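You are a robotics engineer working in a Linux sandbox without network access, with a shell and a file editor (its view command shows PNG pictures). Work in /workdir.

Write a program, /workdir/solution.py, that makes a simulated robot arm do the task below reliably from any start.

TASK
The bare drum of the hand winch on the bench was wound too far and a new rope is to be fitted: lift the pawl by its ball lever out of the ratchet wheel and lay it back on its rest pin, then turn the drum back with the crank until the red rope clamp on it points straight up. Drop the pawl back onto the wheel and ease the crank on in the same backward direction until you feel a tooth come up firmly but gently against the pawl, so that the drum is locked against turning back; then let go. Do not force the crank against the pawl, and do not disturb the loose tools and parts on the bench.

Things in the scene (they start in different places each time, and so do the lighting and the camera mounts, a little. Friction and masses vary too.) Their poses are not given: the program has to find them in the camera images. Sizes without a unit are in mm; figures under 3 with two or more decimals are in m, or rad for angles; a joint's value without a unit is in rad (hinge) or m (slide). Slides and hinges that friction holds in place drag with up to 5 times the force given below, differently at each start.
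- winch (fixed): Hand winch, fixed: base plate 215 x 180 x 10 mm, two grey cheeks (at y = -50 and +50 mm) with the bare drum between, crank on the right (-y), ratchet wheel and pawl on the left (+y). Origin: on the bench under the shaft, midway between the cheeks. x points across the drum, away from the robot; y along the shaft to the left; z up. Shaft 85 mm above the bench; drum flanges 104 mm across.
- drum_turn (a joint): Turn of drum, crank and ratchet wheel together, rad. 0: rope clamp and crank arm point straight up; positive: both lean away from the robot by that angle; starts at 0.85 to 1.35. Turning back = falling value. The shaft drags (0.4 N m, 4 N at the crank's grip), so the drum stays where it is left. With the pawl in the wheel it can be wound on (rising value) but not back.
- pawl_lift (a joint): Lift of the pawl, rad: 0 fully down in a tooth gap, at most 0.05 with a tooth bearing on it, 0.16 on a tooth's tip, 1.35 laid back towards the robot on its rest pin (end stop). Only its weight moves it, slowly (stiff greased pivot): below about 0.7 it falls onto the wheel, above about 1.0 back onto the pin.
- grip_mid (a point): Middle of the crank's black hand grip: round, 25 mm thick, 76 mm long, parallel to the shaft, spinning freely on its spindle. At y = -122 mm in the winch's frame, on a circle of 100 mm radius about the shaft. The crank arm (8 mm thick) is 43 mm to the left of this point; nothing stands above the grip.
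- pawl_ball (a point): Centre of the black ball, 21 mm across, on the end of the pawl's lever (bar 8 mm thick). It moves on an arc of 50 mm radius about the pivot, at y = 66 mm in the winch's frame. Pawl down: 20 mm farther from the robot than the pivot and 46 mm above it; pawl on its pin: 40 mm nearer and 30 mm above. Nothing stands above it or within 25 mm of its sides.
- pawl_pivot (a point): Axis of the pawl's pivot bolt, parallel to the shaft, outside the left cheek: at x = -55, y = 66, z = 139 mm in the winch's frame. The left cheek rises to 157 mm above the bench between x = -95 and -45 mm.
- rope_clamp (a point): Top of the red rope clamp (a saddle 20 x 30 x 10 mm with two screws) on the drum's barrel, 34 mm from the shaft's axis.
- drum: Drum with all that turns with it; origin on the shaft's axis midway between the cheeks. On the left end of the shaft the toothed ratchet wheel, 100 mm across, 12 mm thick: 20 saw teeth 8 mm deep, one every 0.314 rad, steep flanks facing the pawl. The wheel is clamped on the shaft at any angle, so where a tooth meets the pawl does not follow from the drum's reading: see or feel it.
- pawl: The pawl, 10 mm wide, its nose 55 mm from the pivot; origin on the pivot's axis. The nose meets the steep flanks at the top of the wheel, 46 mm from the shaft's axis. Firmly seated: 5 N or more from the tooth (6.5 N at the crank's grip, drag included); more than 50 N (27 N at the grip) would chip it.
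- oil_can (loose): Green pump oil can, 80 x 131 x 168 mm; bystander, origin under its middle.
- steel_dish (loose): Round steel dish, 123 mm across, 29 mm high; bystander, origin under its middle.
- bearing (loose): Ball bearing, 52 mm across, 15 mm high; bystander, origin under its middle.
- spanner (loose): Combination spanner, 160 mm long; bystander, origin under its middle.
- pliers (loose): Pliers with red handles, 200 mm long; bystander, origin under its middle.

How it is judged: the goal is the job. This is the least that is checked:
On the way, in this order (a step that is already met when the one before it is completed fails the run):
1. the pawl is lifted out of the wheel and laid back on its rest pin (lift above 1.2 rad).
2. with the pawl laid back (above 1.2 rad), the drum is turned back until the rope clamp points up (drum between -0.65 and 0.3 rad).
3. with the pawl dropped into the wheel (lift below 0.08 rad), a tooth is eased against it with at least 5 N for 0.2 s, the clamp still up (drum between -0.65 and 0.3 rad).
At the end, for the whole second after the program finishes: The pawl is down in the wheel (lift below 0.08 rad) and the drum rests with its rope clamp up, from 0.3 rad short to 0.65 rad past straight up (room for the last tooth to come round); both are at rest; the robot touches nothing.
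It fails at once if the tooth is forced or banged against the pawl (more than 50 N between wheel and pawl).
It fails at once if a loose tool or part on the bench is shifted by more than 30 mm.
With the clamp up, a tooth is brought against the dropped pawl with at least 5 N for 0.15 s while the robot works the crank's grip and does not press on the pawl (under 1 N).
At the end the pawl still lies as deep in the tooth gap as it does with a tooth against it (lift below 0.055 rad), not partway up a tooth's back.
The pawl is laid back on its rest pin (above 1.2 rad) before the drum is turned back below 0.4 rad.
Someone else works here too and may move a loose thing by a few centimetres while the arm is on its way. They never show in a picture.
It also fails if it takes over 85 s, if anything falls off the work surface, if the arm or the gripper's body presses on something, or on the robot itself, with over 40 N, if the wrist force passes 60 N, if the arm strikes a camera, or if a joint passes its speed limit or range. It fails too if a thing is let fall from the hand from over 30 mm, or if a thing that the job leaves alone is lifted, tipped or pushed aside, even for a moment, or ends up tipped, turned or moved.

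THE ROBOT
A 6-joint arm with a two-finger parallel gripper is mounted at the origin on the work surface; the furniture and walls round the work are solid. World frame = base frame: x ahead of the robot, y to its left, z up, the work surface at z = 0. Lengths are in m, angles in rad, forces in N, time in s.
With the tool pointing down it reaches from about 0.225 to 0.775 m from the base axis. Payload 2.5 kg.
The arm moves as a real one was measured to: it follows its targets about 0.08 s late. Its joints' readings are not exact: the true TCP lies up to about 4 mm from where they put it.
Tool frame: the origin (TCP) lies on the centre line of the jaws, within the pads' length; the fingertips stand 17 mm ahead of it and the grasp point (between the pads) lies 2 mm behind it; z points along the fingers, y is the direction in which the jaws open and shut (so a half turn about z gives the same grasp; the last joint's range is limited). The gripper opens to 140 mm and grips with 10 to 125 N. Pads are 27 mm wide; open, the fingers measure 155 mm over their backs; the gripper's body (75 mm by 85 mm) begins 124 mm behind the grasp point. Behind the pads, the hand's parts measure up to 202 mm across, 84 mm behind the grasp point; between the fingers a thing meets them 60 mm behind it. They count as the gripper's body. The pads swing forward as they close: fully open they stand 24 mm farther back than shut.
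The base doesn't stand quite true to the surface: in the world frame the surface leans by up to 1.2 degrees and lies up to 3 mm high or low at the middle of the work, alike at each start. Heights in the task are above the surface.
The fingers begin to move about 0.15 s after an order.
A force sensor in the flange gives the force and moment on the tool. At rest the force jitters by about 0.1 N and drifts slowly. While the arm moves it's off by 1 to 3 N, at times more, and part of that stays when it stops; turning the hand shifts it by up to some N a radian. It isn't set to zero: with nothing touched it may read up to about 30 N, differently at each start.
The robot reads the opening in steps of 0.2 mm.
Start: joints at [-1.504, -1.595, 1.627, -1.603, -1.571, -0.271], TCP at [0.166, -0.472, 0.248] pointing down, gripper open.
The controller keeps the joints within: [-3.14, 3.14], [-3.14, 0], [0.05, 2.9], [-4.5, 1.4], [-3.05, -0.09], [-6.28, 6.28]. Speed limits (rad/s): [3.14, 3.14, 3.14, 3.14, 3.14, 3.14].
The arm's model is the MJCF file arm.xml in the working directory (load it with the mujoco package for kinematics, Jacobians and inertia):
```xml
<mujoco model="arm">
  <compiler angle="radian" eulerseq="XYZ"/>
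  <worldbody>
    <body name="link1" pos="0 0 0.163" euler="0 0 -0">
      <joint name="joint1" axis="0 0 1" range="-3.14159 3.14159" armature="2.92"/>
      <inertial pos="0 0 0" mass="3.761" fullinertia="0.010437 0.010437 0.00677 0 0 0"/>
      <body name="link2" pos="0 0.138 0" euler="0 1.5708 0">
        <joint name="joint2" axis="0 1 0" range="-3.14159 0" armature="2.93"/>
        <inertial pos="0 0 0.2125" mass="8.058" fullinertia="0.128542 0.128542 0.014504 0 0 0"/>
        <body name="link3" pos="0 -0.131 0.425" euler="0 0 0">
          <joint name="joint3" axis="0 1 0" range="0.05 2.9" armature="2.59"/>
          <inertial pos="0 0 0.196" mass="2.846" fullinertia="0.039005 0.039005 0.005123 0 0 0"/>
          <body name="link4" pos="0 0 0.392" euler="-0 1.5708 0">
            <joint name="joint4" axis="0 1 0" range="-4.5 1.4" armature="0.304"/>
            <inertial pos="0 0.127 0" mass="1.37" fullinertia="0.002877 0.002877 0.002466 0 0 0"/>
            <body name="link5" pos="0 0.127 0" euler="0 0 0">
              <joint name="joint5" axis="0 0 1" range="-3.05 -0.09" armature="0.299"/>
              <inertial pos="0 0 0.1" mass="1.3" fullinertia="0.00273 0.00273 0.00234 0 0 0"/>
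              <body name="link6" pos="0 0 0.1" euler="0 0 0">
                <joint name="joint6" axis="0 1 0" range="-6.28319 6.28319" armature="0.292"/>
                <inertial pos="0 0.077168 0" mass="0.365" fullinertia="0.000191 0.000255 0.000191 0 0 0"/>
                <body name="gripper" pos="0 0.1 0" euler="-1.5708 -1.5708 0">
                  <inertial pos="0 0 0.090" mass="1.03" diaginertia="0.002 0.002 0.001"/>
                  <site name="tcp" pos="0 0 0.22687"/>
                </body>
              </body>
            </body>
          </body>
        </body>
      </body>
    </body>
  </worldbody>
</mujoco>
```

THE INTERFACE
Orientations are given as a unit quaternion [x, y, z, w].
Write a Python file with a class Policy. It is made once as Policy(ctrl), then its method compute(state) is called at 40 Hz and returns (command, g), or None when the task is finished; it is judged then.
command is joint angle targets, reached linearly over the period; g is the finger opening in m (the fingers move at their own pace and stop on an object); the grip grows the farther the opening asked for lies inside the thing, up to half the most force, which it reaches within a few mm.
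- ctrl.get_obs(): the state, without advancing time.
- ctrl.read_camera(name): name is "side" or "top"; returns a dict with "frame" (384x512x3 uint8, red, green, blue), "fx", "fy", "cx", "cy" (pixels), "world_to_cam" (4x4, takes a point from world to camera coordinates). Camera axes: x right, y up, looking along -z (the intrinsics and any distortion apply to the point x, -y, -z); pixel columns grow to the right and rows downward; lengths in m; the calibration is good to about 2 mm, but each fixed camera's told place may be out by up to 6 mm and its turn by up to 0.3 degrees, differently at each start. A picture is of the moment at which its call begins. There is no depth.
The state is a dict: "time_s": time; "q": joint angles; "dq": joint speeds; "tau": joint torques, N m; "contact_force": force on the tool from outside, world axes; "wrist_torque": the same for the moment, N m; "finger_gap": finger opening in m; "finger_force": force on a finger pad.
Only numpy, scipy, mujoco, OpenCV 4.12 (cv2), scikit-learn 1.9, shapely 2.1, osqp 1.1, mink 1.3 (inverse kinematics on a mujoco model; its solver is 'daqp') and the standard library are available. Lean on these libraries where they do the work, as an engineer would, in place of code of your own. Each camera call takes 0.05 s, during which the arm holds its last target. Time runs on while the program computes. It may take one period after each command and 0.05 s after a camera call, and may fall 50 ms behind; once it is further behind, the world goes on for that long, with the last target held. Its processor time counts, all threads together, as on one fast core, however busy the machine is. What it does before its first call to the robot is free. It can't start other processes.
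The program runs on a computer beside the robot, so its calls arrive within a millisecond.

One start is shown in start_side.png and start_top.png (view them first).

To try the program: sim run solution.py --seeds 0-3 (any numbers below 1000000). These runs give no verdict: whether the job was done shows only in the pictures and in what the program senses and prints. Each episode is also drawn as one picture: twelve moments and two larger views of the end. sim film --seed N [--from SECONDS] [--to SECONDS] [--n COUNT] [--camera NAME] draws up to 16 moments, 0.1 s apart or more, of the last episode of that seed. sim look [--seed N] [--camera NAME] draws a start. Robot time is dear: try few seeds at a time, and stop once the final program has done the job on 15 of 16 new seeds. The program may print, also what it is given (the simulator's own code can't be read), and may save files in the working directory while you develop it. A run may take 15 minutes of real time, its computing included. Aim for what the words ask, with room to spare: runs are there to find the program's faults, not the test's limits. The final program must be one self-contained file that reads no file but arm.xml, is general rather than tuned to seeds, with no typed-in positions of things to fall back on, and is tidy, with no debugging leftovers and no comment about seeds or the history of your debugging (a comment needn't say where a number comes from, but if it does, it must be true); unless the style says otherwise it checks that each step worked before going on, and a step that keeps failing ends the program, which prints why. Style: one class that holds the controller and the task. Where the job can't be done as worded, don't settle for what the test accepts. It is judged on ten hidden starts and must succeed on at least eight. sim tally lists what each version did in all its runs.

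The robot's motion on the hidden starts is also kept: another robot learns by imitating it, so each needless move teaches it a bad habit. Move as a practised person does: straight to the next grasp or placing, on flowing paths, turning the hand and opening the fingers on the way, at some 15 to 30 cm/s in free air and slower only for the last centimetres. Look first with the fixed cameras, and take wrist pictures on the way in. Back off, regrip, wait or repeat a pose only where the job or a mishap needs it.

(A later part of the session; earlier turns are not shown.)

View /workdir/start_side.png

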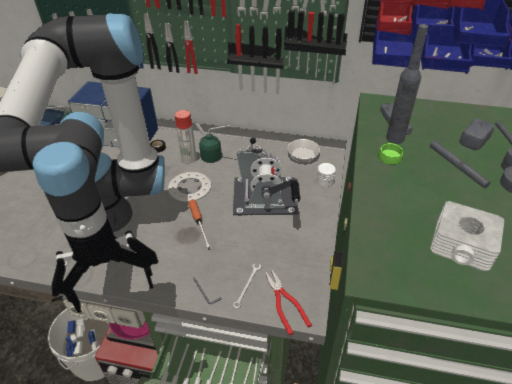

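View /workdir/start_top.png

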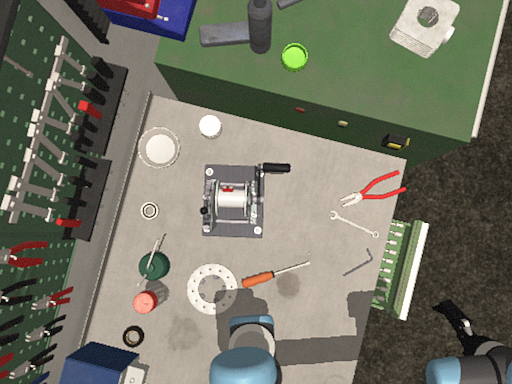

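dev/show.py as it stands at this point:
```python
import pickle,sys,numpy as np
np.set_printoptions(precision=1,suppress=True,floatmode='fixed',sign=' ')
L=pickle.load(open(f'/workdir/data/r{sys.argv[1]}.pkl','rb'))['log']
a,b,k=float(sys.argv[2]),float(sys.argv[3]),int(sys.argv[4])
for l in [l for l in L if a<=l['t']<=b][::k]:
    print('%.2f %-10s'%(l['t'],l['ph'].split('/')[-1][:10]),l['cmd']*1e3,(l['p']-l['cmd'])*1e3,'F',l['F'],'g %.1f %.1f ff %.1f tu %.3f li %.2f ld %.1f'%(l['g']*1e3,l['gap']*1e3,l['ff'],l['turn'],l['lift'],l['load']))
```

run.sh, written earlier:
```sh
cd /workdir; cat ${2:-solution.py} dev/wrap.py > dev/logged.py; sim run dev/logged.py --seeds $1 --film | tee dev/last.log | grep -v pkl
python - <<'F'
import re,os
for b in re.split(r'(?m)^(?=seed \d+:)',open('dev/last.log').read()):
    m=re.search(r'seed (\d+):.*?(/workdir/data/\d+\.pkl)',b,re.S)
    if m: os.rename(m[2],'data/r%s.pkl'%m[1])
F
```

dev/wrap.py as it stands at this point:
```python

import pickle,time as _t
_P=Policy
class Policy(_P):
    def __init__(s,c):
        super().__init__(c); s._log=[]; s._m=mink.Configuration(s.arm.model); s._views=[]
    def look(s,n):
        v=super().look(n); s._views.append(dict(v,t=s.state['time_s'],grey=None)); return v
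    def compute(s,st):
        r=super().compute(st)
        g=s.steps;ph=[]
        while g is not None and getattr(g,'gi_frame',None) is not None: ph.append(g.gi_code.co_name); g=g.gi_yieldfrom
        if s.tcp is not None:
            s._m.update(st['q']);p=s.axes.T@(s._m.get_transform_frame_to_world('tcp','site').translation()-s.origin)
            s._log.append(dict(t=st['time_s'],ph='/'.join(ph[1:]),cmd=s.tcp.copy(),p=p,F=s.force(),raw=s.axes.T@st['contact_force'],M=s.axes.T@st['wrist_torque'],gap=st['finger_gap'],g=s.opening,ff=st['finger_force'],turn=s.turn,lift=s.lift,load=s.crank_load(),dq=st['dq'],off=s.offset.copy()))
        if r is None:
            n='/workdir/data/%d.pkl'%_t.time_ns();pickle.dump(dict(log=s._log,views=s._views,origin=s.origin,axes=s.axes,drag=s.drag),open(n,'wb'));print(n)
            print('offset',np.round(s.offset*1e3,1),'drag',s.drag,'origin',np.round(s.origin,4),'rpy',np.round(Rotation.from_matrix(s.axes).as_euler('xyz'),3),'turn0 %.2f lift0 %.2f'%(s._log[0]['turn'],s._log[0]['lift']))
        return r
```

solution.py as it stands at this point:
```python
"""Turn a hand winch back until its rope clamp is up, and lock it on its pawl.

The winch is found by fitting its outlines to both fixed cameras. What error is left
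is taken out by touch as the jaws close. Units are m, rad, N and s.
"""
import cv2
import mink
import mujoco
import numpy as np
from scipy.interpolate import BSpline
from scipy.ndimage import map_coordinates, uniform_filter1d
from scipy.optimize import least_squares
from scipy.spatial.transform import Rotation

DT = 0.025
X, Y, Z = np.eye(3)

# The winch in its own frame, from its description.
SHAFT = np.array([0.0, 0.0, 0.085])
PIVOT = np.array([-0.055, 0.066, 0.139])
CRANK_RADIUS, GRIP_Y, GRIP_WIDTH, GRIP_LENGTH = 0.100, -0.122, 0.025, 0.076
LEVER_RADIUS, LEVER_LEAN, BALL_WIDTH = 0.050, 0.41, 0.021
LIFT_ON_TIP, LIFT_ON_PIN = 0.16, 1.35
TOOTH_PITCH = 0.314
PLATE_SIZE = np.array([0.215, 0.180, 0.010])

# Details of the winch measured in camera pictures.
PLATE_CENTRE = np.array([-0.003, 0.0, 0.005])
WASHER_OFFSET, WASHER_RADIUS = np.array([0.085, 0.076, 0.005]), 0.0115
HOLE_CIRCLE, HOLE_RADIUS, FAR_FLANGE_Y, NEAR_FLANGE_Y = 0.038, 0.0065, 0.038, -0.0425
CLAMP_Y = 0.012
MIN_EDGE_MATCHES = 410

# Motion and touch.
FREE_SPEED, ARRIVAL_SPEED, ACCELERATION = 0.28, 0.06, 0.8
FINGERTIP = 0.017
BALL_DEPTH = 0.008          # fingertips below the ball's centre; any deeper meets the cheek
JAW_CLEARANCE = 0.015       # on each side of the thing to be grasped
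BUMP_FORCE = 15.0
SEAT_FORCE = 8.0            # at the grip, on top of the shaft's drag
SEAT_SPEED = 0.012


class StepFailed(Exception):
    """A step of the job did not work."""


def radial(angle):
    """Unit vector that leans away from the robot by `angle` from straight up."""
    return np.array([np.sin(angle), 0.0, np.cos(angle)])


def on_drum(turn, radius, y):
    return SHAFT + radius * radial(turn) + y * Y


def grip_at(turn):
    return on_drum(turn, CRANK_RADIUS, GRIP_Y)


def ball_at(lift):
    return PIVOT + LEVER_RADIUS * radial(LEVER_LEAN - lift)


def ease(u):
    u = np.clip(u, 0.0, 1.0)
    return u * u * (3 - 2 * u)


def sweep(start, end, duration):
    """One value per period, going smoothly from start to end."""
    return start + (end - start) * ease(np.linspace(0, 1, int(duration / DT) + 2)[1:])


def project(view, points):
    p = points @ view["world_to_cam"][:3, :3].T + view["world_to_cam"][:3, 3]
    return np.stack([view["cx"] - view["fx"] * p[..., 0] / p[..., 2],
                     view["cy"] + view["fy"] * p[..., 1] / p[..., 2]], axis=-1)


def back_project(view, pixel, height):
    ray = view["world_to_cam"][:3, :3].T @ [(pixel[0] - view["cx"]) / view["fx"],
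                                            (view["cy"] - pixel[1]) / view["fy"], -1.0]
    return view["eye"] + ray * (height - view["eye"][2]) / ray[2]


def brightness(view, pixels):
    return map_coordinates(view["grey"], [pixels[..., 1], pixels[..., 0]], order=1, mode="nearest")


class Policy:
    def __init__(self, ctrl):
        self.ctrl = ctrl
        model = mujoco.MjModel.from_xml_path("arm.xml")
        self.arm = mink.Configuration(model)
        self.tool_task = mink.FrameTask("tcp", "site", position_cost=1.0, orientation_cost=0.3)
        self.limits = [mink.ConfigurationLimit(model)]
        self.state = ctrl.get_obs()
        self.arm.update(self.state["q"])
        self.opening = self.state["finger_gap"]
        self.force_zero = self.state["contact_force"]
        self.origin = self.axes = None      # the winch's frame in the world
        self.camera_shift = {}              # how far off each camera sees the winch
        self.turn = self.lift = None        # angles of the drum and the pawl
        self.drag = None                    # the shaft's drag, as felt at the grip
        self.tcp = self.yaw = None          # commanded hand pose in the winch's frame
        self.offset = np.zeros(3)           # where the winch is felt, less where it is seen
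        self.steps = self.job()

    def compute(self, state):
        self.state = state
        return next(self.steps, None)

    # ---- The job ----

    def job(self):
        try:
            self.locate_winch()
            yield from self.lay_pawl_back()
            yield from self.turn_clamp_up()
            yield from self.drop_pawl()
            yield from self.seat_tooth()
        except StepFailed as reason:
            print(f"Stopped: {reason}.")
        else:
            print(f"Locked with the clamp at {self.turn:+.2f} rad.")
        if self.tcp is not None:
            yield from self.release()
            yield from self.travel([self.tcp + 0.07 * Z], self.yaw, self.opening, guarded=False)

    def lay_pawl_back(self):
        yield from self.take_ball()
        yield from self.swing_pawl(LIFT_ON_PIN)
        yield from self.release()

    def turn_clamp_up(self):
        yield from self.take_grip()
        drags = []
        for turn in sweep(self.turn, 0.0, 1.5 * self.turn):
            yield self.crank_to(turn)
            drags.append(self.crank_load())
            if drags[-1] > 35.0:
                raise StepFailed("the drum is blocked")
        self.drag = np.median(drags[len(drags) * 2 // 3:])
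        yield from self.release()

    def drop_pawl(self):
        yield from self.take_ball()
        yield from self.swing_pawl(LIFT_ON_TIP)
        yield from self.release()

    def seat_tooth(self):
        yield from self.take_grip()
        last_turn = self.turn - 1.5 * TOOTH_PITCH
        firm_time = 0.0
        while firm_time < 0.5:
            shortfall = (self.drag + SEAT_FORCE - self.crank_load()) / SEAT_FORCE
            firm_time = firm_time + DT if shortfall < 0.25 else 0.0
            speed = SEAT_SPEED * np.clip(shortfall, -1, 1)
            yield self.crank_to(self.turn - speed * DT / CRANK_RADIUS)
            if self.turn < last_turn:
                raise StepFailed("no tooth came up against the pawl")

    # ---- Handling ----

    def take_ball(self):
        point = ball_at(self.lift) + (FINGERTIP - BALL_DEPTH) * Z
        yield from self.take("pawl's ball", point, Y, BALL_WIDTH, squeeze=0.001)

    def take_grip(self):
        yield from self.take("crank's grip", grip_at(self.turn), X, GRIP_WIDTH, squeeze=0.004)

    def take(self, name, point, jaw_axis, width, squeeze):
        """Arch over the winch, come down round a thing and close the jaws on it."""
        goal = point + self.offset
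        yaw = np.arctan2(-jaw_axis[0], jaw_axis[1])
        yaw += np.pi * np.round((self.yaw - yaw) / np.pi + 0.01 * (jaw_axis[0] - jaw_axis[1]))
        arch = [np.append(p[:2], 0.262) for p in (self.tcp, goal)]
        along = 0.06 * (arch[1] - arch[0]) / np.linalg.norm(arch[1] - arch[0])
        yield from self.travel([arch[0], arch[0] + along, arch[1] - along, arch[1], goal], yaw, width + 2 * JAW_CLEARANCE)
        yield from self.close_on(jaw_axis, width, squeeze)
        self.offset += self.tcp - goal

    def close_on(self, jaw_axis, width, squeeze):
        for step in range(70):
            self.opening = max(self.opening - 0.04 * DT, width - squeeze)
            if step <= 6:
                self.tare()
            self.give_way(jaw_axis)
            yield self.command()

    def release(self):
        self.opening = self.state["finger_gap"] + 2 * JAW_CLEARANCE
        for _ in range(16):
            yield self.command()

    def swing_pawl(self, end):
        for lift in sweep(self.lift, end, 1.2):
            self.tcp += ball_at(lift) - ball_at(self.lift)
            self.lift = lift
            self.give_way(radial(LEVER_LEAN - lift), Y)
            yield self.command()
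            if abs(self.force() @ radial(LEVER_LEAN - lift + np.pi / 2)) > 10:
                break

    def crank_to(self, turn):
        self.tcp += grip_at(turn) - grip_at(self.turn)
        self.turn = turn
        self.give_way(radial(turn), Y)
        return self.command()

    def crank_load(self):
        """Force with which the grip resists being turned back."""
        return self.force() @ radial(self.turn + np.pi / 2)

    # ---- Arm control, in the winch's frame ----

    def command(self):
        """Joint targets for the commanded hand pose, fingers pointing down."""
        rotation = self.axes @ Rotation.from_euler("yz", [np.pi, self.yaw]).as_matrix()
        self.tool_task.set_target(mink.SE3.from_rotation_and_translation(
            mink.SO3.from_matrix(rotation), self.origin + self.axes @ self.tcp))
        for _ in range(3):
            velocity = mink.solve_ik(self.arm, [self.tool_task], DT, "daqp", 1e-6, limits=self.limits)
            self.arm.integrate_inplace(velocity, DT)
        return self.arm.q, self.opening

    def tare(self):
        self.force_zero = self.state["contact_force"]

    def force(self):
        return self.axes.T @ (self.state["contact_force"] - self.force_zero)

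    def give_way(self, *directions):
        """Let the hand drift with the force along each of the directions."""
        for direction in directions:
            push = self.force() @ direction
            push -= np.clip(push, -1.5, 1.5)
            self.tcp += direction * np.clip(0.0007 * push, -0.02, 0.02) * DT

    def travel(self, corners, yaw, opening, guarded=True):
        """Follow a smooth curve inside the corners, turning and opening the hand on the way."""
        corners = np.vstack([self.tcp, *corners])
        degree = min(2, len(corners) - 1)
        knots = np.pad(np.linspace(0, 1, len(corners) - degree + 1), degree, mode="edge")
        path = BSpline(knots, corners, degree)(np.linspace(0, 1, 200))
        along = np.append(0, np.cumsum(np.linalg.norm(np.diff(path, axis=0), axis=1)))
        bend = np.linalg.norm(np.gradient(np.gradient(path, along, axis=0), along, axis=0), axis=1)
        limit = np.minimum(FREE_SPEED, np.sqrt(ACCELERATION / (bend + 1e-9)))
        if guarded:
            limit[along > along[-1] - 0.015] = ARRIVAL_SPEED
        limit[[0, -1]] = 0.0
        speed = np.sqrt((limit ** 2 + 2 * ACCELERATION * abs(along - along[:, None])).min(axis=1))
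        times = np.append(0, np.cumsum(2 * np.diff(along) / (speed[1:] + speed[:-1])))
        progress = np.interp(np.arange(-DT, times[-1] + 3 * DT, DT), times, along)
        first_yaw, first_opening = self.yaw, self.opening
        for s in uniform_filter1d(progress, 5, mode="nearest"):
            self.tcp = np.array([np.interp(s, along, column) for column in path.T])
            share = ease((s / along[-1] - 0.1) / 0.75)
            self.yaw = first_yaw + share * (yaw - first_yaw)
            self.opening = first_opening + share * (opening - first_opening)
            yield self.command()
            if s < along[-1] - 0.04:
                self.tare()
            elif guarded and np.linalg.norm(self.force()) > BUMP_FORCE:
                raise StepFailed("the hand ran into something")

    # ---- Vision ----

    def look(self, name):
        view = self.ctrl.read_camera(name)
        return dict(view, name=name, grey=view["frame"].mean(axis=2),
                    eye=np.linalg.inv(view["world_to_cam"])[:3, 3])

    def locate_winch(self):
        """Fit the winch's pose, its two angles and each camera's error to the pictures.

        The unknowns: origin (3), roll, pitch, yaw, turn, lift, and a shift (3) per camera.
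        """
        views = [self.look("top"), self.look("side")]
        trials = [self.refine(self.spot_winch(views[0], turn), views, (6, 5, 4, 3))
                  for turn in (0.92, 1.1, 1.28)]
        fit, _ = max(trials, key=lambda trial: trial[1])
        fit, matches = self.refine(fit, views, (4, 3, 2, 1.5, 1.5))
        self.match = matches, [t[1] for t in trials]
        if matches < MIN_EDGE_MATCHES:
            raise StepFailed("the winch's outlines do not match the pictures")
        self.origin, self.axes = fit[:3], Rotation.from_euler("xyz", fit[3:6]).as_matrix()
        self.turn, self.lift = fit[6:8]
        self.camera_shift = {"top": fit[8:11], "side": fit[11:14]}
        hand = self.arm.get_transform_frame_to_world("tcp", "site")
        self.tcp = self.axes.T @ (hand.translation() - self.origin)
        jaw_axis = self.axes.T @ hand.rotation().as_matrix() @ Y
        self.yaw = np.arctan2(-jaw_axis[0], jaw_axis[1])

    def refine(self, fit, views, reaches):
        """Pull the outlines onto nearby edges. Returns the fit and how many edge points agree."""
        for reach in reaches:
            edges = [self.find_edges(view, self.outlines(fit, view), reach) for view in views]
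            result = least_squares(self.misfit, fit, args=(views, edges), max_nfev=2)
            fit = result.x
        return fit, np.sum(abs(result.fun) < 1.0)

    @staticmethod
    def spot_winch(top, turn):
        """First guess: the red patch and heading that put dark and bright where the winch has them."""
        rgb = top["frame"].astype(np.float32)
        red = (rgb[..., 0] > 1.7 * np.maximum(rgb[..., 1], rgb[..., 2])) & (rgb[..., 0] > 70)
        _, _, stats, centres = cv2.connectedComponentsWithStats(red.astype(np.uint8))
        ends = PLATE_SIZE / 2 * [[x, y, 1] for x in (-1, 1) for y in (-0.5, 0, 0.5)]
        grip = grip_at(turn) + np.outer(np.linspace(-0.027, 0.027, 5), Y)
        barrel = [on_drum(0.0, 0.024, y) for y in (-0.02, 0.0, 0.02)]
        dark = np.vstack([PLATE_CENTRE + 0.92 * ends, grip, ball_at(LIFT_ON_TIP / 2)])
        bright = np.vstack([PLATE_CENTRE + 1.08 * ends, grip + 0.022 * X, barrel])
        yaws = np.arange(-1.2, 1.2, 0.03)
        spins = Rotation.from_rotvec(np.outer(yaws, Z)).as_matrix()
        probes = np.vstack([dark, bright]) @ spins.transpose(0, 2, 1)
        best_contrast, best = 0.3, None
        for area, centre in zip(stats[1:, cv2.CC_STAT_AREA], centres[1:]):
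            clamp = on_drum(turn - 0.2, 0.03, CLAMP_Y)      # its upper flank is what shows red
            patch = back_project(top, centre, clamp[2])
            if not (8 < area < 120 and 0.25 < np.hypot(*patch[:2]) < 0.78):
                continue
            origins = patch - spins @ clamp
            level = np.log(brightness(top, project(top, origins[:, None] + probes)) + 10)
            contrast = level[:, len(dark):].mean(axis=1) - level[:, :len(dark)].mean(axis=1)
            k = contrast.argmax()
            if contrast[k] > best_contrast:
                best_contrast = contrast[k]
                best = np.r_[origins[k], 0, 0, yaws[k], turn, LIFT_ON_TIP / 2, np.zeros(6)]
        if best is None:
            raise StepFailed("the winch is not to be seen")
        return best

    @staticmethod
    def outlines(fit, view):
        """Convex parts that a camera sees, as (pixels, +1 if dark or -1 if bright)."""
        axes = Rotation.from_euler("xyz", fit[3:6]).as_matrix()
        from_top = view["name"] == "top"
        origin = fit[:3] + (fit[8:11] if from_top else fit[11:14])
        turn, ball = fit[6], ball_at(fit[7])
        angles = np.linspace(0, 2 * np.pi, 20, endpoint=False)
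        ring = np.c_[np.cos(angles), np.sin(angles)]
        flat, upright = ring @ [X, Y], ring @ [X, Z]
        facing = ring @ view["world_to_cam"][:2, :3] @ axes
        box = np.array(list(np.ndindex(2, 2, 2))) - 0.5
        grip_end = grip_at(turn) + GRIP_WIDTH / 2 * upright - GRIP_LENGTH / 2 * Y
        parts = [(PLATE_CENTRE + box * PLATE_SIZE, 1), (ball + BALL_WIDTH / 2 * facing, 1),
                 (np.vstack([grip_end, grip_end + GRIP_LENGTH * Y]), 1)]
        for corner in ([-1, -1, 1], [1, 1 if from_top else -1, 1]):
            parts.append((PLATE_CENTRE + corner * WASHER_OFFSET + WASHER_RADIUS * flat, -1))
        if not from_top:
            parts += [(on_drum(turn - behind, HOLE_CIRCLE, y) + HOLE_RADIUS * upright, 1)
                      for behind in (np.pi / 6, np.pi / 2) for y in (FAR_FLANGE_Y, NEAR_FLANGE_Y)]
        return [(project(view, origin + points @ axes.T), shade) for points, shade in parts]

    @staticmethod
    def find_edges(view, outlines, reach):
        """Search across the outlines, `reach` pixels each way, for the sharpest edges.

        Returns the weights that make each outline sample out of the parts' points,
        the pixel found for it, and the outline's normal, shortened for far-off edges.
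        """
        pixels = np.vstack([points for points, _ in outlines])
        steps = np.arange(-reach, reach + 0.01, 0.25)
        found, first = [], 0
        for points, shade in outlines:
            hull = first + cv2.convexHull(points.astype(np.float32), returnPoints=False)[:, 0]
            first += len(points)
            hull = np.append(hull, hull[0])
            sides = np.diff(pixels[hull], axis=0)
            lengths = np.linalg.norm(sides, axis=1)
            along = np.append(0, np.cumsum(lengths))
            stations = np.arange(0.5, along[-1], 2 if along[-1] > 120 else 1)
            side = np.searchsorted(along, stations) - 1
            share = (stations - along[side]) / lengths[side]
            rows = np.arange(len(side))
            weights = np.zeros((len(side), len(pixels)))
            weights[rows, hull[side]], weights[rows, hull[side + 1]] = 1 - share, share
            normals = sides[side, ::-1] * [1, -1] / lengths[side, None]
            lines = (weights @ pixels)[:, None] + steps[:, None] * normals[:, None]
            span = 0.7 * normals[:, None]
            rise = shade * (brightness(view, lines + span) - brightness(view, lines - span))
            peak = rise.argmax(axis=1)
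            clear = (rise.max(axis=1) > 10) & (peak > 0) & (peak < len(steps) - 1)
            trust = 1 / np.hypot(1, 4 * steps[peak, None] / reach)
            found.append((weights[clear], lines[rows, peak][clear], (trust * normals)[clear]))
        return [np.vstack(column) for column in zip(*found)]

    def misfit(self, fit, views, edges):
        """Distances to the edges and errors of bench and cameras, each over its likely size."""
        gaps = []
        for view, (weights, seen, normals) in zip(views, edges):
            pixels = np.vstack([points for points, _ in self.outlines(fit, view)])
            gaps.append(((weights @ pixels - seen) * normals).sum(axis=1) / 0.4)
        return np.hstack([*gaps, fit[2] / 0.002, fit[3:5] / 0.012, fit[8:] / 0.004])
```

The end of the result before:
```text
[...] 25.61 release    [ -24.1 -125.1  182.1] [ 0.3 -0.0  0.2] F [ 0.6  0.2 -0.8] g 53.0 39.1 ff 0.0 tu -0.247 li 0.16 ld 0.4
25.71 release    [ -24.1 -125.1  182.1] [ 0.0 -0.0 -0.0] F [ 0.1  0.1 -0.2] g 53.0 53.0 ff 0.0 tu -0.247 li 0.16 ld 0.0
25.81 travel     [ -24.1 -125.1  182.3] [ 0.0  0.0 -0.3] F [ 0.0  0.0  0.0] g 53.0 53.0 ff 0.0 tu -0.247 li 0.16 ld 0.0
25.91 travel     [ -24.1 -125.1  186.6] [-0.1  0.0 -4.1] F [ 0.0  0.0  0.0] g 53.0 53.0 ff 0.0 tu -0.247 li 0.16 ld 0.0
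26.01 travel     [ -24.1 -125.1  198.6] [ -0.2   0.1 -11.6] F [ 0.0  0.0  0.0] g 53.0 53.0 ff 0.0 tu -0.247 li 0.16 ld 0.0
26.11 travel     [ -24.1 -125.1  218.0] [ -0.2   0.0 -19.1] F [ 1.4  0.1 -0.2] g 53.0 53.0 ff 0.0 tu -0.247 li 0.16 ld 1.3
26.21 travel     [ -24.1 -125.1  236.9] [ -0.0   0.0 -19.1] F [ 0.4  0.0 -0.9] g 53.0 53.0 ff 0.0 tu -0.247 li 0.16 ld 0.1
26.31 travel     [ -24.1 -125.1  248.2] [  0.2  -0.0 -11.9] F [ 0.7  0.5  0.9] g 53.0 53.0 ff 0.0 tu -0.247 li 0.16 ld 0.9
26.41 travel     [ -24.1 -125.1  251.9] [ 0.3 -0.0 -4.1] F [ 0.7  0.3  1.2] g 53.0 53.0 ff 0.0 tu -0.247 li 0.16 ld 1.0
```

```bash
cd /workdir; python - <<'E'
import pickle,numpy as np
np.set_printoptions(precision=2,suppress=True)
L=pickle.load(open('data/r0.pkl','rb'))['log']
for i,l in enumerate(L):
    if i<10 or (abs(l['dq']).max()>2.3 and i%3==0): print('%.2f'%l['t'],l['ph'],l['dq'])
E
python dev/show.py 0 12.1 13.6 4
```

View /workdir/pics/film_27_0.png

```text
0.00 lay_pawl_back/take_ball/take/travel [ 0. -0. -0. -0. -0.  0.]
0.26 lay_pawl_back/take_ball/take/travel [-0.   -0.01  0.02 -0.04  0.01 -0.  ]
0.28 lay_pawl_back/take_ball/take/travel [-0.01 -0.12  0.16 -0.2   0.01 -0.01]
0.31 lay_pawl_back/take_ball/take/travel [-0.01 -0.13  0.16 -0.19  0.01 -0.01]
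0.33 lay_pawl_back/take_ball/take/travel [-0.   -0.09  0.09 -0.1   0.01 -0.01]
0.36 lay_pawl_back/take_ball/take/travel [-0.   -0.06  0.03 -0.02  0.   -0.  ]
0.38 lay_pawl_back/take_ball/take/travel [ 0.   -0.03 -0.03  0.03  0.   -0.  ]
0.41 lay_pawl_back/take_ball/take/travel [ 0.   -0.02 -0.08  0.09 -0.    0.  ]
0.43 lay_pawl_back/take_ball/take/travel [ 0.01 -0.03 -0.12  0.14 -0.    0.01]
0.46 lay_pawl_back/take_ball/take/travel [ 0.02 -0.04 -0.15  0.18 -0.    0.02]
8.26 turn_clamp_up/take_grip/take/travel [-0.45  0.24 -0.26  0.01  0.   -2.37]
8.33 turn_clamp_up/take_grip/take/travel [-0.43  0.27 -0.29  0.02  0.   -2.41]
8.41 turn_clamp_up/take_grip/take/travel [-0.41  0.29 -0.32  0.03  0.   -2.38]
14.41 drop_pawl/take_ball/take/travel [ 0.52 -0.09  0.09  0.    0.    2.85]
14.48 drop_pawl/take_ball/take/travel [ 0.55 -0.06  0.07  0.   -0.    3.07]
14.56 drop_pawl/take_ball/take/travel [ 0.56 -0.03  0.04  0.   -0.    3.08]
14.63 drop_pawl/take_ball/take/travel [ 0.56 -0.01  0.01  0.   -0.    2.86]
19.81 seat_tooth/take_grip/take/travel [-0.49 -0.14  0.14 -0.   -0.   -2.8 ]
19.88 seat_tooth/take_grip/take/travel [-0.55 -0.13  0.12 -0.    0.   -3.14]
19.96 seat_tooth/take_grip/take/travel [-0.56 -0.11  0.1   0.    0.   -3.14]
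20.03 seat_tooth/take_grip/take/travel [-0.55 -0.08  0.07  0.    0.   -3.14]
20.11 seat_tooth/take_grip/take/travel [-0.47 -0.05  0.04  0.    0.   -3.09]
12.11 turn_clamp [  62.5 -124.9  163.1] [ 7.4 -0.0 -6.3] F [ 7.1  0.9 -4.9] g 21.0 23.0 ff 53.6 tu 0.675 li 1.35 ld 8.6
12.21 turn_clamp [  54.6 -124.9  168.8] [ 8.3 -0.0 -5.9] F [ 6.7  0.3 -4.6] g 21.0 23.0 ff 53.6 tu 0.577 li 1.35 ld 8.1
12.31 turn_clamp [  46.1 -124.9  173.8] [ 9.1 -0.0 -5.1] F [ 7.0  1.1 -4.6] g 21.0 23.0 ff 53.6 tu 0.478 li 1.35 ld 8.3
12.41 turn_clamp [  37.3 -124.9  177.8] [ 9.5 -0.0 -4.1] F [ 6.1  1.3 -4.9] g 21.0 23.0 ff 53.7 tu 0.381 li 1.35 ld 7.5
12.51 turn_clamp [  28.5 -124.9  180.9] [ 9.5 -0.0 -3.0] F [ 6.8  2.1 -4.0] g 21.0 23.0 ff 53.7 tu 0.288 li 1.35 ld 7.6
12.61 turn_clamp [  20.3 -124.9  183.0] [ 9.0 -0.0 -2.0] F [ 6.9  1.3 -2.8] g 21.0 23.0 ff 53.8 tu 0.204 li 1.35 ld 7.3
12.71 turn_clamp [  13.0 -124.9  184.2] [ 8.2 -0.0 -1.0] F [ 7.4  0.3 -1.9] g 21.0 23.0 ff 53.9 tu 0.129 li 1.35 ld 7.6
12.81 turn_clamp [   7.0 -124.9  184.8] [ 6.9 -0.0 -0.3] F [ 7.1  1.4 -1.6] g 21.0 23.0 ff 53.9 tu 0.069 li 1.35 ld 7.2
12.91 turn_clamp [   2.7 -124.9  185.0] [ 5.3 -0.0  0.1] F [ 7.0  0.2 -1.2] g 21.0 23.0 ff 54.0 tu 0.026 li 1.35 ld 7.0
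13.01 turn_clamp [   0.4 -124.9  185.0] [ 3.3 -0.1  0.4] F [ 7.5  0.2 -0.2] g 21.0 23.0 ff 54.0 tu 0.003 li 1.35 ld 7.5
13.11 release    [   0.1 -124.9  185.0] [ 1.3 -0.1  0.5] F [ 6.6  0.9  0.3] g 53.0 23.0 ff 54.1 tu 0.000 li 1.35 ld 6.6
13.21 release    [   0.1 -124.9  185.0] [ 0.9 -0.1  0.5] F [ 7.0  0.6  0.7] g 53.0 23.0 ff 54.1 tu 0.000 li 1.35 ld 7.0
13.31 release    [   0.1 -124.9  185.0] [ 0.1 -0.0  0.0] F [-0.1  0.1 -0.4] g 53.0 39.1 ff 0.0 tu 0.000 li 1.35 ld -0.1
13.41 release    [   0.1 -124.9  185.0] [ 0.0 -0.0  0.0] F [-0.4 -0.2 -0.1] g 53.0 53.0 ff 0.0 tu 0.000 li 1.35 ld -0.4
13.51 travel     [   0.0 -124.9  185.5] [ 0.0 -0.0 -0.5] F [ 0.0  0.0  0.0] g 53.0 53.0 ff 0.0 tu 0.000 li 1.35 ld 0.0
```

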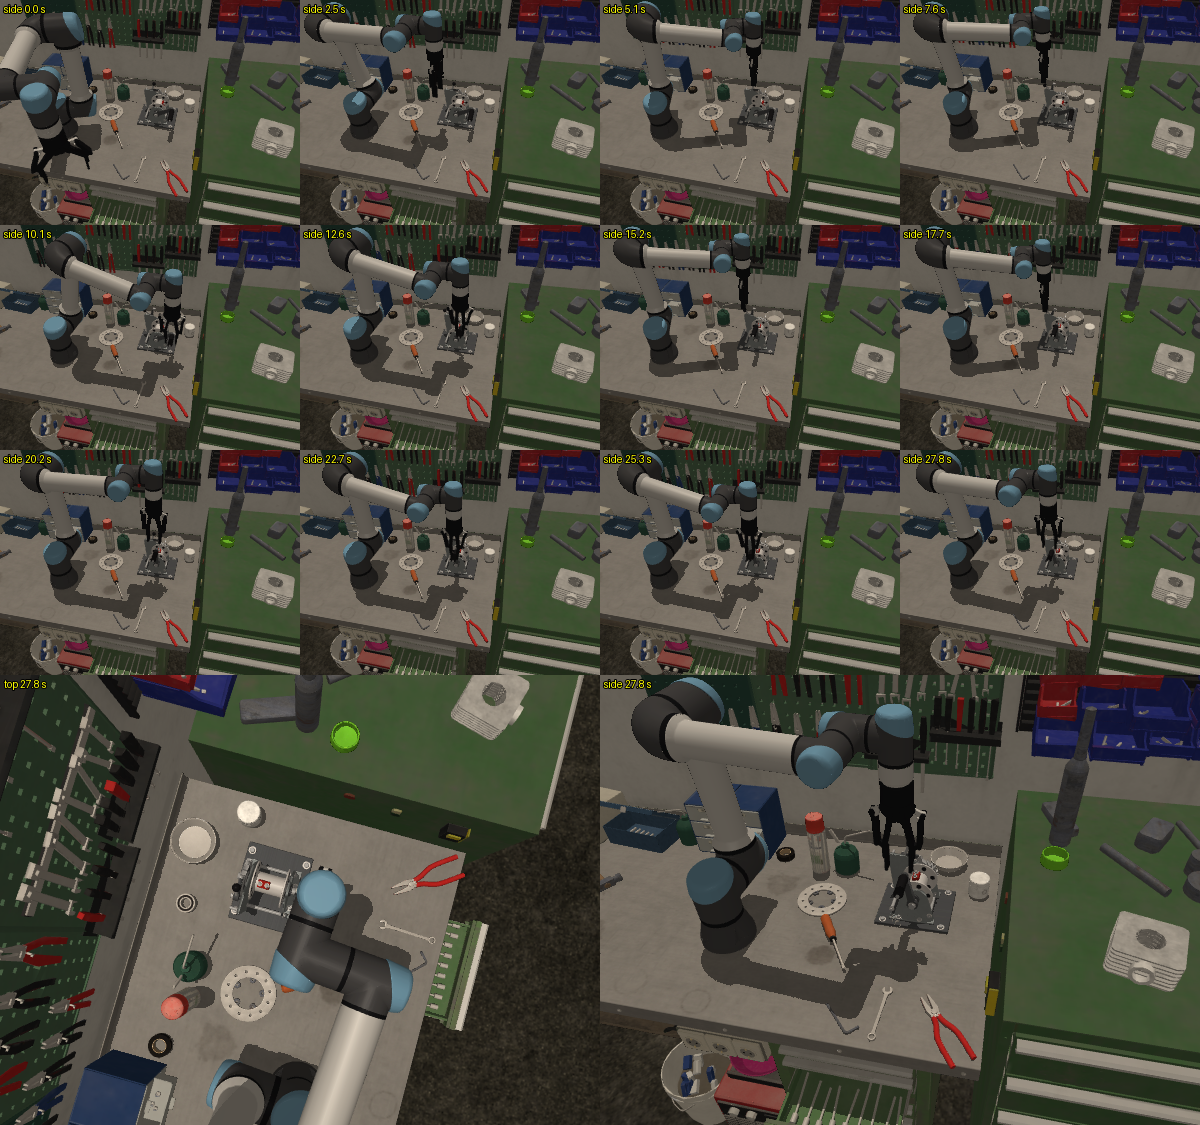

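```bash
cd /workdir; python - <<'E'
import pickle,numpy as np
np.set_printoptions(precision=4,suppress=True)
L=pickle.load(open('data/r0.pkl','rb'))['log']
def av(a,b): return [np.mean([l[k] for l in L if a<=l['t']<=b],0) for k in('raw','M')]
for z,c in(((4.1,4.5),(4.65,4.95)),((21.3,21.8),(25,25.5)),((21.3,21.8),(23,24))):
    F,M=np.array(av(*c))-av(*z);print(F,M,'lever',(M[0]/F[1] if abs(F[1])>abs(F[0]) else -M[1]/F[0]))
print(np.std([l['M'] for l in L if 4.1<l['t']<4.5],0))
E
sim film --seed 0 --from 5 --to 7.4 --n 4 --camera side
```

```text
[ -1.7136 -11.2317   3.9664] [-3.8436  0.5816 -0.0392] lever 0.342212169412457
[15.0086  0.7535  2.1452] [ 0.2662 -4.9226  0.01  ] lever 0.32798532257640634
[7.0826 0.0752 0.9146] [ 0.0634 -2.265   0.0251] lever 0.31980393528725864
[0.0055 0.0058 0.004 ]
picture: /workdir/pics/part_0_0.png
```

```bash
cd /workdir; cat solution.py > dev/touch.py; cat >> dev/touch.py <<'E'

class Policy(Policy):
    def job(self):
        self.locate_winch()
        b=ball_at(self.lift); top=b+(0.0105+FINGERTIP)*Z
        yield from self.travel([top+0.06*Z, top+0.012*Z], np.pi, 0.0)
        for _ in range(12): yield self.command()
        self.tare()
        m=mink.Configuration(self.arm.model)
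        while self.force()[2]<2 and self.tcp[2]>top[2]-0.016:
            self.tcp=self.tcp-0.01*DT*Z; yield self.command()
        m.update(self.state['q']);p=self.axes.T@(m.get_transform_frame_to_world('tcp','site').translation()-self.origin)
        print('touch dz mm',(p[2]-top[2])*1e3,self.force())
        yield from self.travel([top+0.008*Z], np.pi, 0.05)
        for _ in range(12): yield self.command()
        for d in (0.014,0.009,0.004):
            yield from self.travel([np.r_[self.tcp[:2],b[2]+FINGERTIP-d]], np.pi, self.opening)
            yield from self.close_on(Y,BALL_WIDTH,0.0015)
            print(d,self.state['finger_gap'],self.state['finger_force'],self.force(),self.tcp)
            self.opening=0.03
            for _ in range(12): yield self.command()
E
sim run dev/touch.py --seeds 0-2
```

```text
seed 0: ran (14.89 s, 0.34 s of it while the program computed)
  peaks (forces smoothed over 0.04 s; joint_speed as a share of its limit): {'wrist_N': 16.5, 'joint_speed': 0.25}
  printed:
    touch dz mm -3.2298608744327773 [ 0.15143937 -0.47955     3.04402752]
    0.014 0.019803 8.323844752740115 [-0.2022693  -1.86567174  1.84507733] [-0.04049568  0.06299198  0.18985002]
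    0.009 0.019803 7.875834897276945 [-0.54601019 -1.39925941  1.09895714] [-0.04049568  0.06290312  0.19485002]
    0.004 0.019803 7.124581609969027 [-0.1017475  -0.67729103  0.70120207] [-0.04049568  0.06290312  0.19985002]
seed 1: ran (14.88 s, 0.28 s of it while the program computed)
  peaks (forces smoothed over 0.04 s; joint_speed as a share of its limit): {'wrist_N': 14.44, 'joint_speed': 0.24}
  printed:
    touch dz mm -3.4712276233080654 [ 0.21457914 -0.20115314  3.49203668]
    0.014 0.019803 8.307547671720386 [-1.38886968 -1.72333116  2.8573369 ] [-0.03997698  0.06307153  0.18968971]
    0.009 0.019803 7.858299259096384 [ 0.06885668 -0.85732879  1.20793051] [-0.03997698  0.0630646   0.19468971]
    0.004 0.019803 6.942776116775349 [-0.28769486 -0.94262735  1.3548018 ] [-0.03997698  0.06305847  0.19968971]
seed 2: ran (14.65 s, 0.3 s of it while the program computed)
  peaks (forces smoothed over 0.04 s; joint_speed as a share of its limit): {'wrist_N': 22.22, 'joint_speed': 0.24}
  printed:
    touch dz mm -3.4048907125827643 [-1.5530397   0.30936846  4.72293229]
    0.014 0.019803 8.378233955008909 [-1.74631762 -1.6755494   4.26336991] [-0.04177218  0.06103423  0.19021851]
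    0.009 0.019803 7.87800511388923 [-0.75170471 -0.9518864   1.01542511] [-0.04177218  0.06102783  0.19521851]
    0.004 0.019803 7.082651422242634 [-0.00787961 -0.77730498  1.40119883] [-0.04177218  0.06102576  0.20021851]
seed 0 drawn, picture: /workdir/pics/film_30_0.png
seed 1 drawn, picture: /workdir/pics/film_30_1.png
seed 2 drawn, picture: /workdir/pics/film_30_2.png
3 run
```

```bash
cd /workdir; python - <<'E'
s=open('solution.py').read()
s=s.replace("import Rotation\n","import Rotation, Slerp\n")
a=s.index("MIN_EDGE_MATCHES = 410");b=s.index("class StepFailed")
s=s[:a]+'''
# Motion, touch and checks.
FREE_SPEED, ARRIVAL_SPEED, ACCELERATION = 0.28, 0.06, 0.8
HAND_TURN_SPEED, CLOSING_SPEED = 2.2, 0.04
ARCH_HEIGHT = 0.265         # TCP height at which the fingertips pass well above ball and crank
FINGERTIP = 0.017
BALL_DEPTH = 0.009          # fingertips below the ball's centre, yet clear of the cheek
HAND_COMPLIANCE = 0.00016   # sideways give of arm and fingers, m/N
TOUCH_FORCE, BUMP_FORCE, PAWL_STOP_FORCE, CRANK_STOP_FORCE = 2.0, 15.0, 9.0, 32.0
SEAT_GAIN = 0.0015          # grip speed per newton still missing, m/s/N
MIN_EDGE_MATCHES = 410
ATTEMPTS = 3


'''+s[b:]
a=s.index("class Policy");b=s.index("    # ---- Vision")
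s=s[:a]+'''class Policy:
    """The job is a generator that yields one command per period."""

    def __init__(self, ctrl):
        self.ctrl = ctrl
        model = mujoco.MjModel.from_xml_path("arm.xml")
        self.arm = mink.Configuration(model)
        self.tool_task = mink.FrameTask("tcp", "site", position_cost=1.0, orientation_cost=0.3)
        self.limits = [mink.ConfigurationLimit(model)]
        self.state = ctrl.get_obs()
        self.arm.update(self.state["q"])
        self.opening = self.state["finger_gap"]
        self.force_zero = np.array(self.state["contact_force"])
        self.origin = self.axes = None      # the winch's frame in the world
        self.camera_shift = {}              # how far off each camera sees the winch
        self.offset = np.zeros(3)           # where the winch is felt, less where it is seen
        self.turn = self.lift = None        # angles of the drum and the pawl
        self.drag = None                    # the shaft's drag, as felt at the grip
        self.tcp = self.hand = None         # commanded pose of the hand in the winch's frame
        self.ball_yaw = None                # heading of the hand with its jaws along the shaft
        self.commands = self.job()

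    def compute(self, state):
        self.state = state
        return next(self.commands, None)

    # ---- The job ----

    def job(self):
        try:
            self.locate_winch(turns=(0.92, 1.1, 1.28), lift=LIFT_ON_TIP / 2)
            yield from self.attempt(self.unwind)
            yield from self.attempt(self.lock)
            yield from self.withdraw()
            self.check_pawl(down=True)
        except StepFailed as reason:
            print(f"Stopped: {reason}.")
        else:
            print(f"The drum is locked with its clamp at {self.turn:+.2f} rad.")

    def attempt(self, stage):
        """Do a stage; after a mishap stand clear, look afresh and try again."""
        for tries_left in reversed(range(ATTEMPTS)):
            try:
                return (yield from stage())
            except StepFailed as reason:
                yield from self.withdraw()
                if not tries_left:
                    raise
                print(f"Trying again: {reason}.")
            out_of_view = np.array([-0.18, -0.18, ARCH_HEIGHT])
            yield from self.travel([out_of_view], self.hand, self.opening)
            self.locate_winch(self.turn + np.array([-0.15, 0.0, 0.15]), self.see_lift())

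    def unwind(self):
        """Lay the pawl on its pin and turn the clamp up."""
        if self.lift < 1.1:
            yield from self.move_pawl(LIFT_ON_PIN, clearance=0.015)
        yield from self.take_grip(clearance=0.014)
        self.check_pawl(down=False)
        yield from self.turn_clamp_up()
        yield from self.release()

    def lock(self):
        """Drop the pawl and bring a tooth up against it."""
        if self.lift > 0.4:
            yield from self.move_pawl(LIFT_ON_TIP + 0.02, clearance=0.008)
        yield from self.take_grip(clearance=0.008)
        self.check_pawl(down=True)
        yield from self.seat_tooth()

    def move_pawl(self, end, clearance):
        """Pinch the ball lightly, so that it swivels between the pads, and lead it round."""
        point = ball_at(self.lift) + (FINGERTIP - BALL_DEPTH) * Z
        yield from self.reach(point, self.ball_yaw, BALL_WIDTH + 2 * clearance)
        yield from self.close_on(Y, BALL_WIDTH, squeeze=0.0015)
        for lift in sweep(self.lift, end, 1.1):
            self.check_holding("pawl's ball")
            onward = np.sign(end - self.lift) * radial(LEVER_LEAN - lift - np.pi / 2)
            if -self.force() @ onward > PAWL_STOP_FORCE:
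                break
            self.tcp += ball_at(lift) - ball_at(self.lift)
            self.lift = lift
            self.give_way(radial(LEVER_LEAN - lift), Y)
            yield self.command()
        if abs(self.lift - end) > 0.2:
            raise StepFailed("the pawl is stuck")
        yield from self.release()

    def take_grip(self, clearance):
        yield from self.reach(grip_at(self.turn), self.ball_yaw - np.pi / 2, GRIP_WIDTH + 2 * clearance)
        yield from self.close_on(X, GRIP_WIDTH, squeeze=0.004)

    def turn_clamp_up(self):
        """Crank back to upright, feeling the shaft's drag on the slow last stretch."""
        loads = []
        for turn in sweep(self.turn, 0.0, 0.5 + abs(self.turn)):
            yield self.crank_to(turn)
            loads.append(self.crank_load())
        self.drag = np.median(loads[-12:])
        self.offset[0] = self.tcp[0] - grip_at(self.turn)[0]
        self.turn += self.drag * HAND_COMPLIANCE / CRANK_RADIUS

    def seat_tooth(self):
        """Ease on, slowing as the load rises, until the crank stalls a few newtons above its drag."""
        start, firm_time, history = self.turn, 0.0, []
        while firm_time < 0.45:
            moved, load = (start - self.turn) * CRANK_RADIUS, self.crank_load()
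            if moved > 1.4 * TOOTH_PITCH * CRANK_RADIUS:
                raise StepFailed("no tooth came up against the pawl")
            # The first and the latest millimetres may be the hand bending, not the shaft sliding.
            history.append((moved, load))
            sliding = [force for place, force in history if 0.006 < place < moved - 0.003]
            if len(sliding) >= 8:
                self.drag = np.median(sliding[-20:])
            # On a stiff shaft add less, to keep the whole load below what could chip a tooth.
            missing = self.drag + np.clip(21.0 - self.drag, 4.5, 8.0) - load
            firm_time = firm_time + DT if missing < 1.2 else 0.0
            yield self.crank_to(self.turn - SEAT_GAIN * min(missing, 8.0) * DT / CRANK_RADIUS)

    # ---- Handling ----

    def reach(self, point, yaw, opening):
        """Arch over the winch and come down on a point from above."""
        goal = point + self.offset
        above = [np.append(p[:2], ARCH_HEIGHT) for p in (self.tcp, goal) if p[2] < ARCH_HEIGHT - 0.04]
        yield from self.travel([*above, goal], Rotation.from_euler("yz", [np.pi, yaw]), opening)

    def close_on(self, jaw_axis, width, squeeze):
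        """Close the jaws; the gap at the first touch tells how far off centre the hand is."""
        shift = None
        closing_time = (self.opening - width + squeeze) / CLOSING_SPEED
        for time in np.arange(0.0, closing_time + 0.22, DT):
            self.opening = max(self.opening - CLOSING_SPEED * DT, width - squeeze)
            push = self.force() @ jaw_axis
            if time < 0.24:
                self.tare(0.4)
            elif shift is None and abs(push) > TOUCH_FORCE:
                slack = max(self.state["finger_gap"] - width, 0.0)
                shift = np.sign(push) * slack / 2 + push * HAND_COMPLIANCE
            if shift is not None:
                step = np.clip(shift, -CLOSING_SPEED * DT, CLOSING_SPEED * DT)
                shift -= step
                self.tcp += step * jaw_axis
                self.offset += step * jaw_axis
            yield self.command()

    def check_holding(self, name):
        if self.state["finger_force"] < TOUCH_FORCE:
            raise StepFailed(f"the {name} is not between the pads")

    def release(self):
        gap = self.state["finger_gap"]
        self.opening = min(gap + 0.02, 0.14)
        for _ in range(20):
            yield self.command()
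            if self.state["finger_gap"] > gap + 0.002:
                break

    def withdraw(self):
        yield from self.release()
        above = np.append(self.tcp[:2], max(ARCH_HEIGHT - 0.01, self.tcp[2] + 0.01))
        yield from self.travel([above], self.hand, self.opening, careful=False)

    def crank_to(self, turn):
        self.check_holding("crank's grip")
        if abs(self.crank_load()) > CRANK_STOP_FORCE:
            raise StepFailed("the drum is blocked")
        self.tcp += grip_at(turn) - grip_at(self.turn)
        self.turn = turn
        self.give_way(radial(turn), Y)
        return self.command()

    def crank_load(self):
        """Force with which the grip resists being turned back."""
        return self.force() @ radial(self.turn + np.pi / 2)

    # ---- Arm control, in the winch's frame ----

    def command(self):
        rotation = mink.SO3.from_matrix(self.axes @ self.hand.as_matrix())
        position = self.origin + self.axes @ self.tcp
        self.tool_task.set_target(mink.SE3.from_rotation_and_translation(rotation, position))
        for _ in range(3):
            velocity = mink.solve_ik(self.arm, [self.tool_task], DT, "daqp", 1e-6, limits=self.limits)
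            self.arm.integrate_inplace(velocity, DT)
        return self.arm.q, self.opening

    def tare(self, share):
        self.force_zero += share * (self.state["contact_force"] - self.force_zero)

    def force(self):
        return self.axes.T @ (self.state["contact_force"] - self.force_zero)

    def give_way(self, *directions):
        """Let the hand drift with the force along each of the directions."""
        for direction in directions:
            push = self.force() @ direction
            push -= np.clip(push, -1.5, 1.5)
            self.tcp += direction * np.clip(0.0007 * push, -0.02, 0.02) * DT

    def travel(self, corners, hand, opening, careful=True):
        """Follow a smooth curve inside the corners, turning and opening the hand on the way.

        A careful move arrives slowly and stops at a bump.
        """
        corners = np.vstack([self.tcp, *corners])
        degree = min(2, len(corners) - 1)
        knots = np.pad(np.linspace(0, 1, len(corners) - degree + 1), degree, mode="edge")
        path = BSpline(knots, corners, degree)(np.linspace(0, 1, 200))
        along = np.append(0, np.cumsum(np.linalg.norm(np.diff(path, axis=0), axis=1)))
        length = along[-1]

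        bend = np.linalg.norm(np.gradient(np.gradient(path, along, axis=0), along, axis=0), axis=1)
        turned = ease((along / length - 0.05) / 0.85)
        twist = (hand * self.hand.inv()).magnitude() * abs(np.gradient(turned, along))
        limit = np.minimum(np.sqrt(ACCELERATION / (bend + 1e-9)), HAND_TURN_SPEED / (twist + 1e-9))
        limit = np.minimum(limit, np.where(careful & (along > length - 0.012), ARRIVAL_SPEED, FREE_SPEED))
        limit[[0, -1]] = 0.0
        speed = np.sqrt((limit ** 2 + 2 * ACCELERATION * abs(along - along[:, None])).min(axis=1))
        times = np.append(0, np.cumsum(2 * np.diff(along) / (speed[1:] + speed[:-1])))
        progress = np.interp(np.arange(0, times[-1] + 3 * DT, DT), times, along)

        hands, first_opening = Slerp([0, 1], Rotation.concatenate([self.hand, hand])), self.opening
        for distance in uniform_filter1d(progress, 5, mode="nearest"):
            share = np.interp(distance, along, turned)
            self.tcp = np.array([np.interp(distance, along, column) for column in path.T])
            self.hand, self.opening = hands(share), first_opening + share * (opening - first_opening)
            yield self.command()
            if careful and distance > 0.005 and np.linalg.norm(self.force()) > BUMP_FORCE:
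                raise StepFailed("the hand ran into something")
            self.tare(0.05)

'''+s[b:]
a=s.index("    def locate_winch");b=s.index("    def refine")
s=s[:a]+'''    def see_lift(self):
        """The pawl's lift: where on its arc the top camera sees the black ball."""
        top = self.look("top")
        lifts = np.arange(-0.1, 1.5, 0.02)
        patch = np.array([[x, y, 0] for x in range(-8, 9, 2) for y in range(-8, 9, 2)
                          if np.hypot(x, y) < 9]) / 1000
        points = np.array([ball_at(lift) + patch for lift in lifts])
        pixels = project(top, self.origin + self.camera_shift["top"] + points @ self.axes.T)
        return lifts[brightness(top, pixels).mean(axis=1).argmin()]

    def check_pawl(self, down):
        lift = self.see_lift()
        if down and lift > 0.3:
            raise StepFailed("the pawl is not on the wheel")
        if not down and lift < 1.1:
            raise StepFailed("the pawl is not on its rest pin")

    def locate_winch(self, turns, lift):
        """Fit the winch to both pictures, starting from each of the guesses of the drum's turn.

        The unknowns: origin (3), roll, pitch, yaw, turn, lift, and a shift (3) per camera.
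        """
        views = [self.look("top"), self.look("side")]
        guesses = [self.spot_winch(views[0], turn, lift) for turn in turns]
        trials = [self.refine(guess, views, (6, 5, 4, 3)) for guess in guesses]
        fit, _ = max(trials, key=lambda trial: trial[1])
        fit, matches = self.refine(fit, views, (4, 3, 2, 1.5, 1.5))
        if matches < MIN_EDGE_MATCHES:
            raise StepFailed("the winch's outlines do not match the pictures")
        self.origin, self.axes = fit[:3], Rotation.from_euler("xyz", fit[3:6]).as_matrix()
        self.turn, self.lift = fit[6:8]
        self.camera_shift = {"top": fit[8:11], "side": fit[11:14]}

        pose = self.arm.get_transform_frame_to_world("tcp", "site")
        self.tcp = self.axes.T @ (pose.translation() - self.origin)
        self.hand = Rotation.from_matrix(self.axes.T @ pose.rotation().as_matrix())
        if self.ball_yaw is None:
            self.ball_yaw = 0.0 if self.hand.apply(Y) @ Y > 0 else np.pi

'''+s[b:]
s=s.replace("def spot_winch(top, turn):","def spot_winch(top, turn, lift):").replace("grip, ball_at(LIFT_ON_TIP / 2)]","grip, ball_at(lift)]").replace("turn, LIFT_ON_TIP / 2, np.zeros","turn, lift, np.zeros")
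s=s.replace("best_contrast, best = 0.3, None","best_contrast, best = 0.0, None")
s=s.replace("""            clamp = on_drum(turn - 0.2, 0.03, CLAMP_Y)      # its upper flank is what shows red
""","").replace("        best_contrast, best = 0.0","        clamp = on_drum(0.8 * turn, 0.03, CLAMP_Y)      # its upper flank is what shows red\n        best_contrast, best = 0.0")
s=s.replace("""            parts += [(on_drum(turn - behind, HOLE_CIRCLE, y) + HOLE_RADIUS * upright, 1)
                      for behind in (np.pi / 6, np.pi / 2) for y in (FAR_FLANGE_Y, NEAR_FLANGE_Y)]""",
"""            hole = (turn - HOLE_PITCH / 2) % HOLE_PITCH     # the uppermost two show in each flange
            parts += [(on_drum(angle, HOLE_CIRCLE, y) + HOLE_RADIUS * upright, 1)
                      for angle in (hole, hole - HOLE_PITCH) for y in FLANGE_FACES_Y]""")
s=s.replace("HOLE_CIRCLE, HOLE_RADIUS, FAR_FLANGE_Y, NEAR_FLANGE_Y = 0.038, 0.0065, 0.038, -0.0425","HOLE_CIRCLE, HOLE_RADIUS, HOLE_PITCH = 0.038, 0.0065, np.pi / 3\nFLANGE_FACES_Y = (0.038, -0.0425)")
open('solution.py','w').write(s)
w=open('dev/wrap.py').read()
w=w.replace("    def compute","    def see_lift(s):\n        l=super().see_lift(); s._seen=getattr(s,'_seen',[])+[round(float(l),2)]; return l\n    def compute").replace("off=s.offset.copy()","off=s.offset.copy(),drag=s.drag").replace("print('offset'","print('seen',getattr(s,'_seen',0),'offset'")
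open('dev/wrap.py','w').write(w)
E
python - <<'E'
# fingertip height against sideways distance from the ball on the first approach
import numpy as np
for t in (.5,.3,.2,.15,.1,.05): print('lateral %.0f  height above goal %.0f'%(650*t*t, 2*t*(1-t)*70+t*t*45))
E
```

```text
lateral 162  height above goal 46
lateral 58  height above goal 33
lateral 26  height above goal 24
lateral 15  height above goal 19
lateral 6  height above goal 13
lateral 2  height above goal 7
```

```bash
cd /workdir; python - <<'E'
s=open('solution.py').read()
old="""        above = [np.append(p[:2], ARCH_HEIGHT) for p in (self.tcp, goal) if p[2] < ARCH_HEIGHT - 0.04]
"""
assert old in s
s=s.replace(old,"""        span = (goal - self.tcp)[:2]
        span *= min(1.0, ARCH_SPAN / np.linalg.norm(span))
        above = [np.append(place, ARCH_HEIGHT) for place in (goal[:2] - span, goal[:2])]
""")
s=s.replace("FINGERTIP = 0.017\n","ARCH_SPAN = 0.3             # at most, so that the arch comes down steeply\nFINGERTIP = 0.017\n")
open('solution.py','w').write(s)
E
bash dev/run.sh 1-4
```

```text
seed 1: stopped at 0.10 s: the program stopped with an error, or used up its computing time (0.1 s)
  peaks (forces smoothed over 0.04 s; joint_speed as a share of its limit): {'wrist_N': 0.01, 'joint_speed': 0.0}
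  printed:
    Traceback (most recent call last):
      File "/workdir/dev/logged.py", line 490, in compute
        g=s.steps;ph=[]
          ^^^^^^^
    AttributeError: 'Policy' object has no attribute 'steps'
seed 2: stopped at 0.10 s: the program stopped with an error, or used up its computing time (0.1 s)
  peaks (forces smoothed over 0.04 s; joint_speed as a share of its limit): {'wrist_N': 0.01, 'joint_speed': 0.0}
  printed:
    Traceback (most recent call last):
      File "/workdir/dev/logged.py", line 490, in compute
        g=s.steps;ph=[]
          ^^^^^^^
    AttributeError: 'Policy' object has no attribute 'steps'
seed 3: stopped at 0.10 s: the program stopped with an error, or used up its computing time (0.1 s)
  peaks (forces smoothed over 0.04 s; joint_speed as a share of its limit): {'wrist_N': 0.01, 'joint_speed': 0.0}
  printed:
    Traceback (most recent call last):
      File "/workdir/dev/logged.py", line 490, in compute
        g=s.steps;ph=[]
          ^^^^^^^
    AttributeError: 'Policy' object has no attribute 'steps'
seed 4: stopped at 0.10 s: the program stopped with an error, or used up its computing time (0.1 s)
  peaks (forces smoothed over 0.04 s; joint_speed as a share of its limit): {'wrist_N': 0.01, 'joint_speed': 0.0}
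  printed:
    Traceback (most recent call last):
      File "/workdir/dev/logged.py", line 490, in compute
        g=s.steps;ph=[]
          ^^^^^^^
    AttributeError: 'Policy' object has no attribute 'steps'
4 run
```

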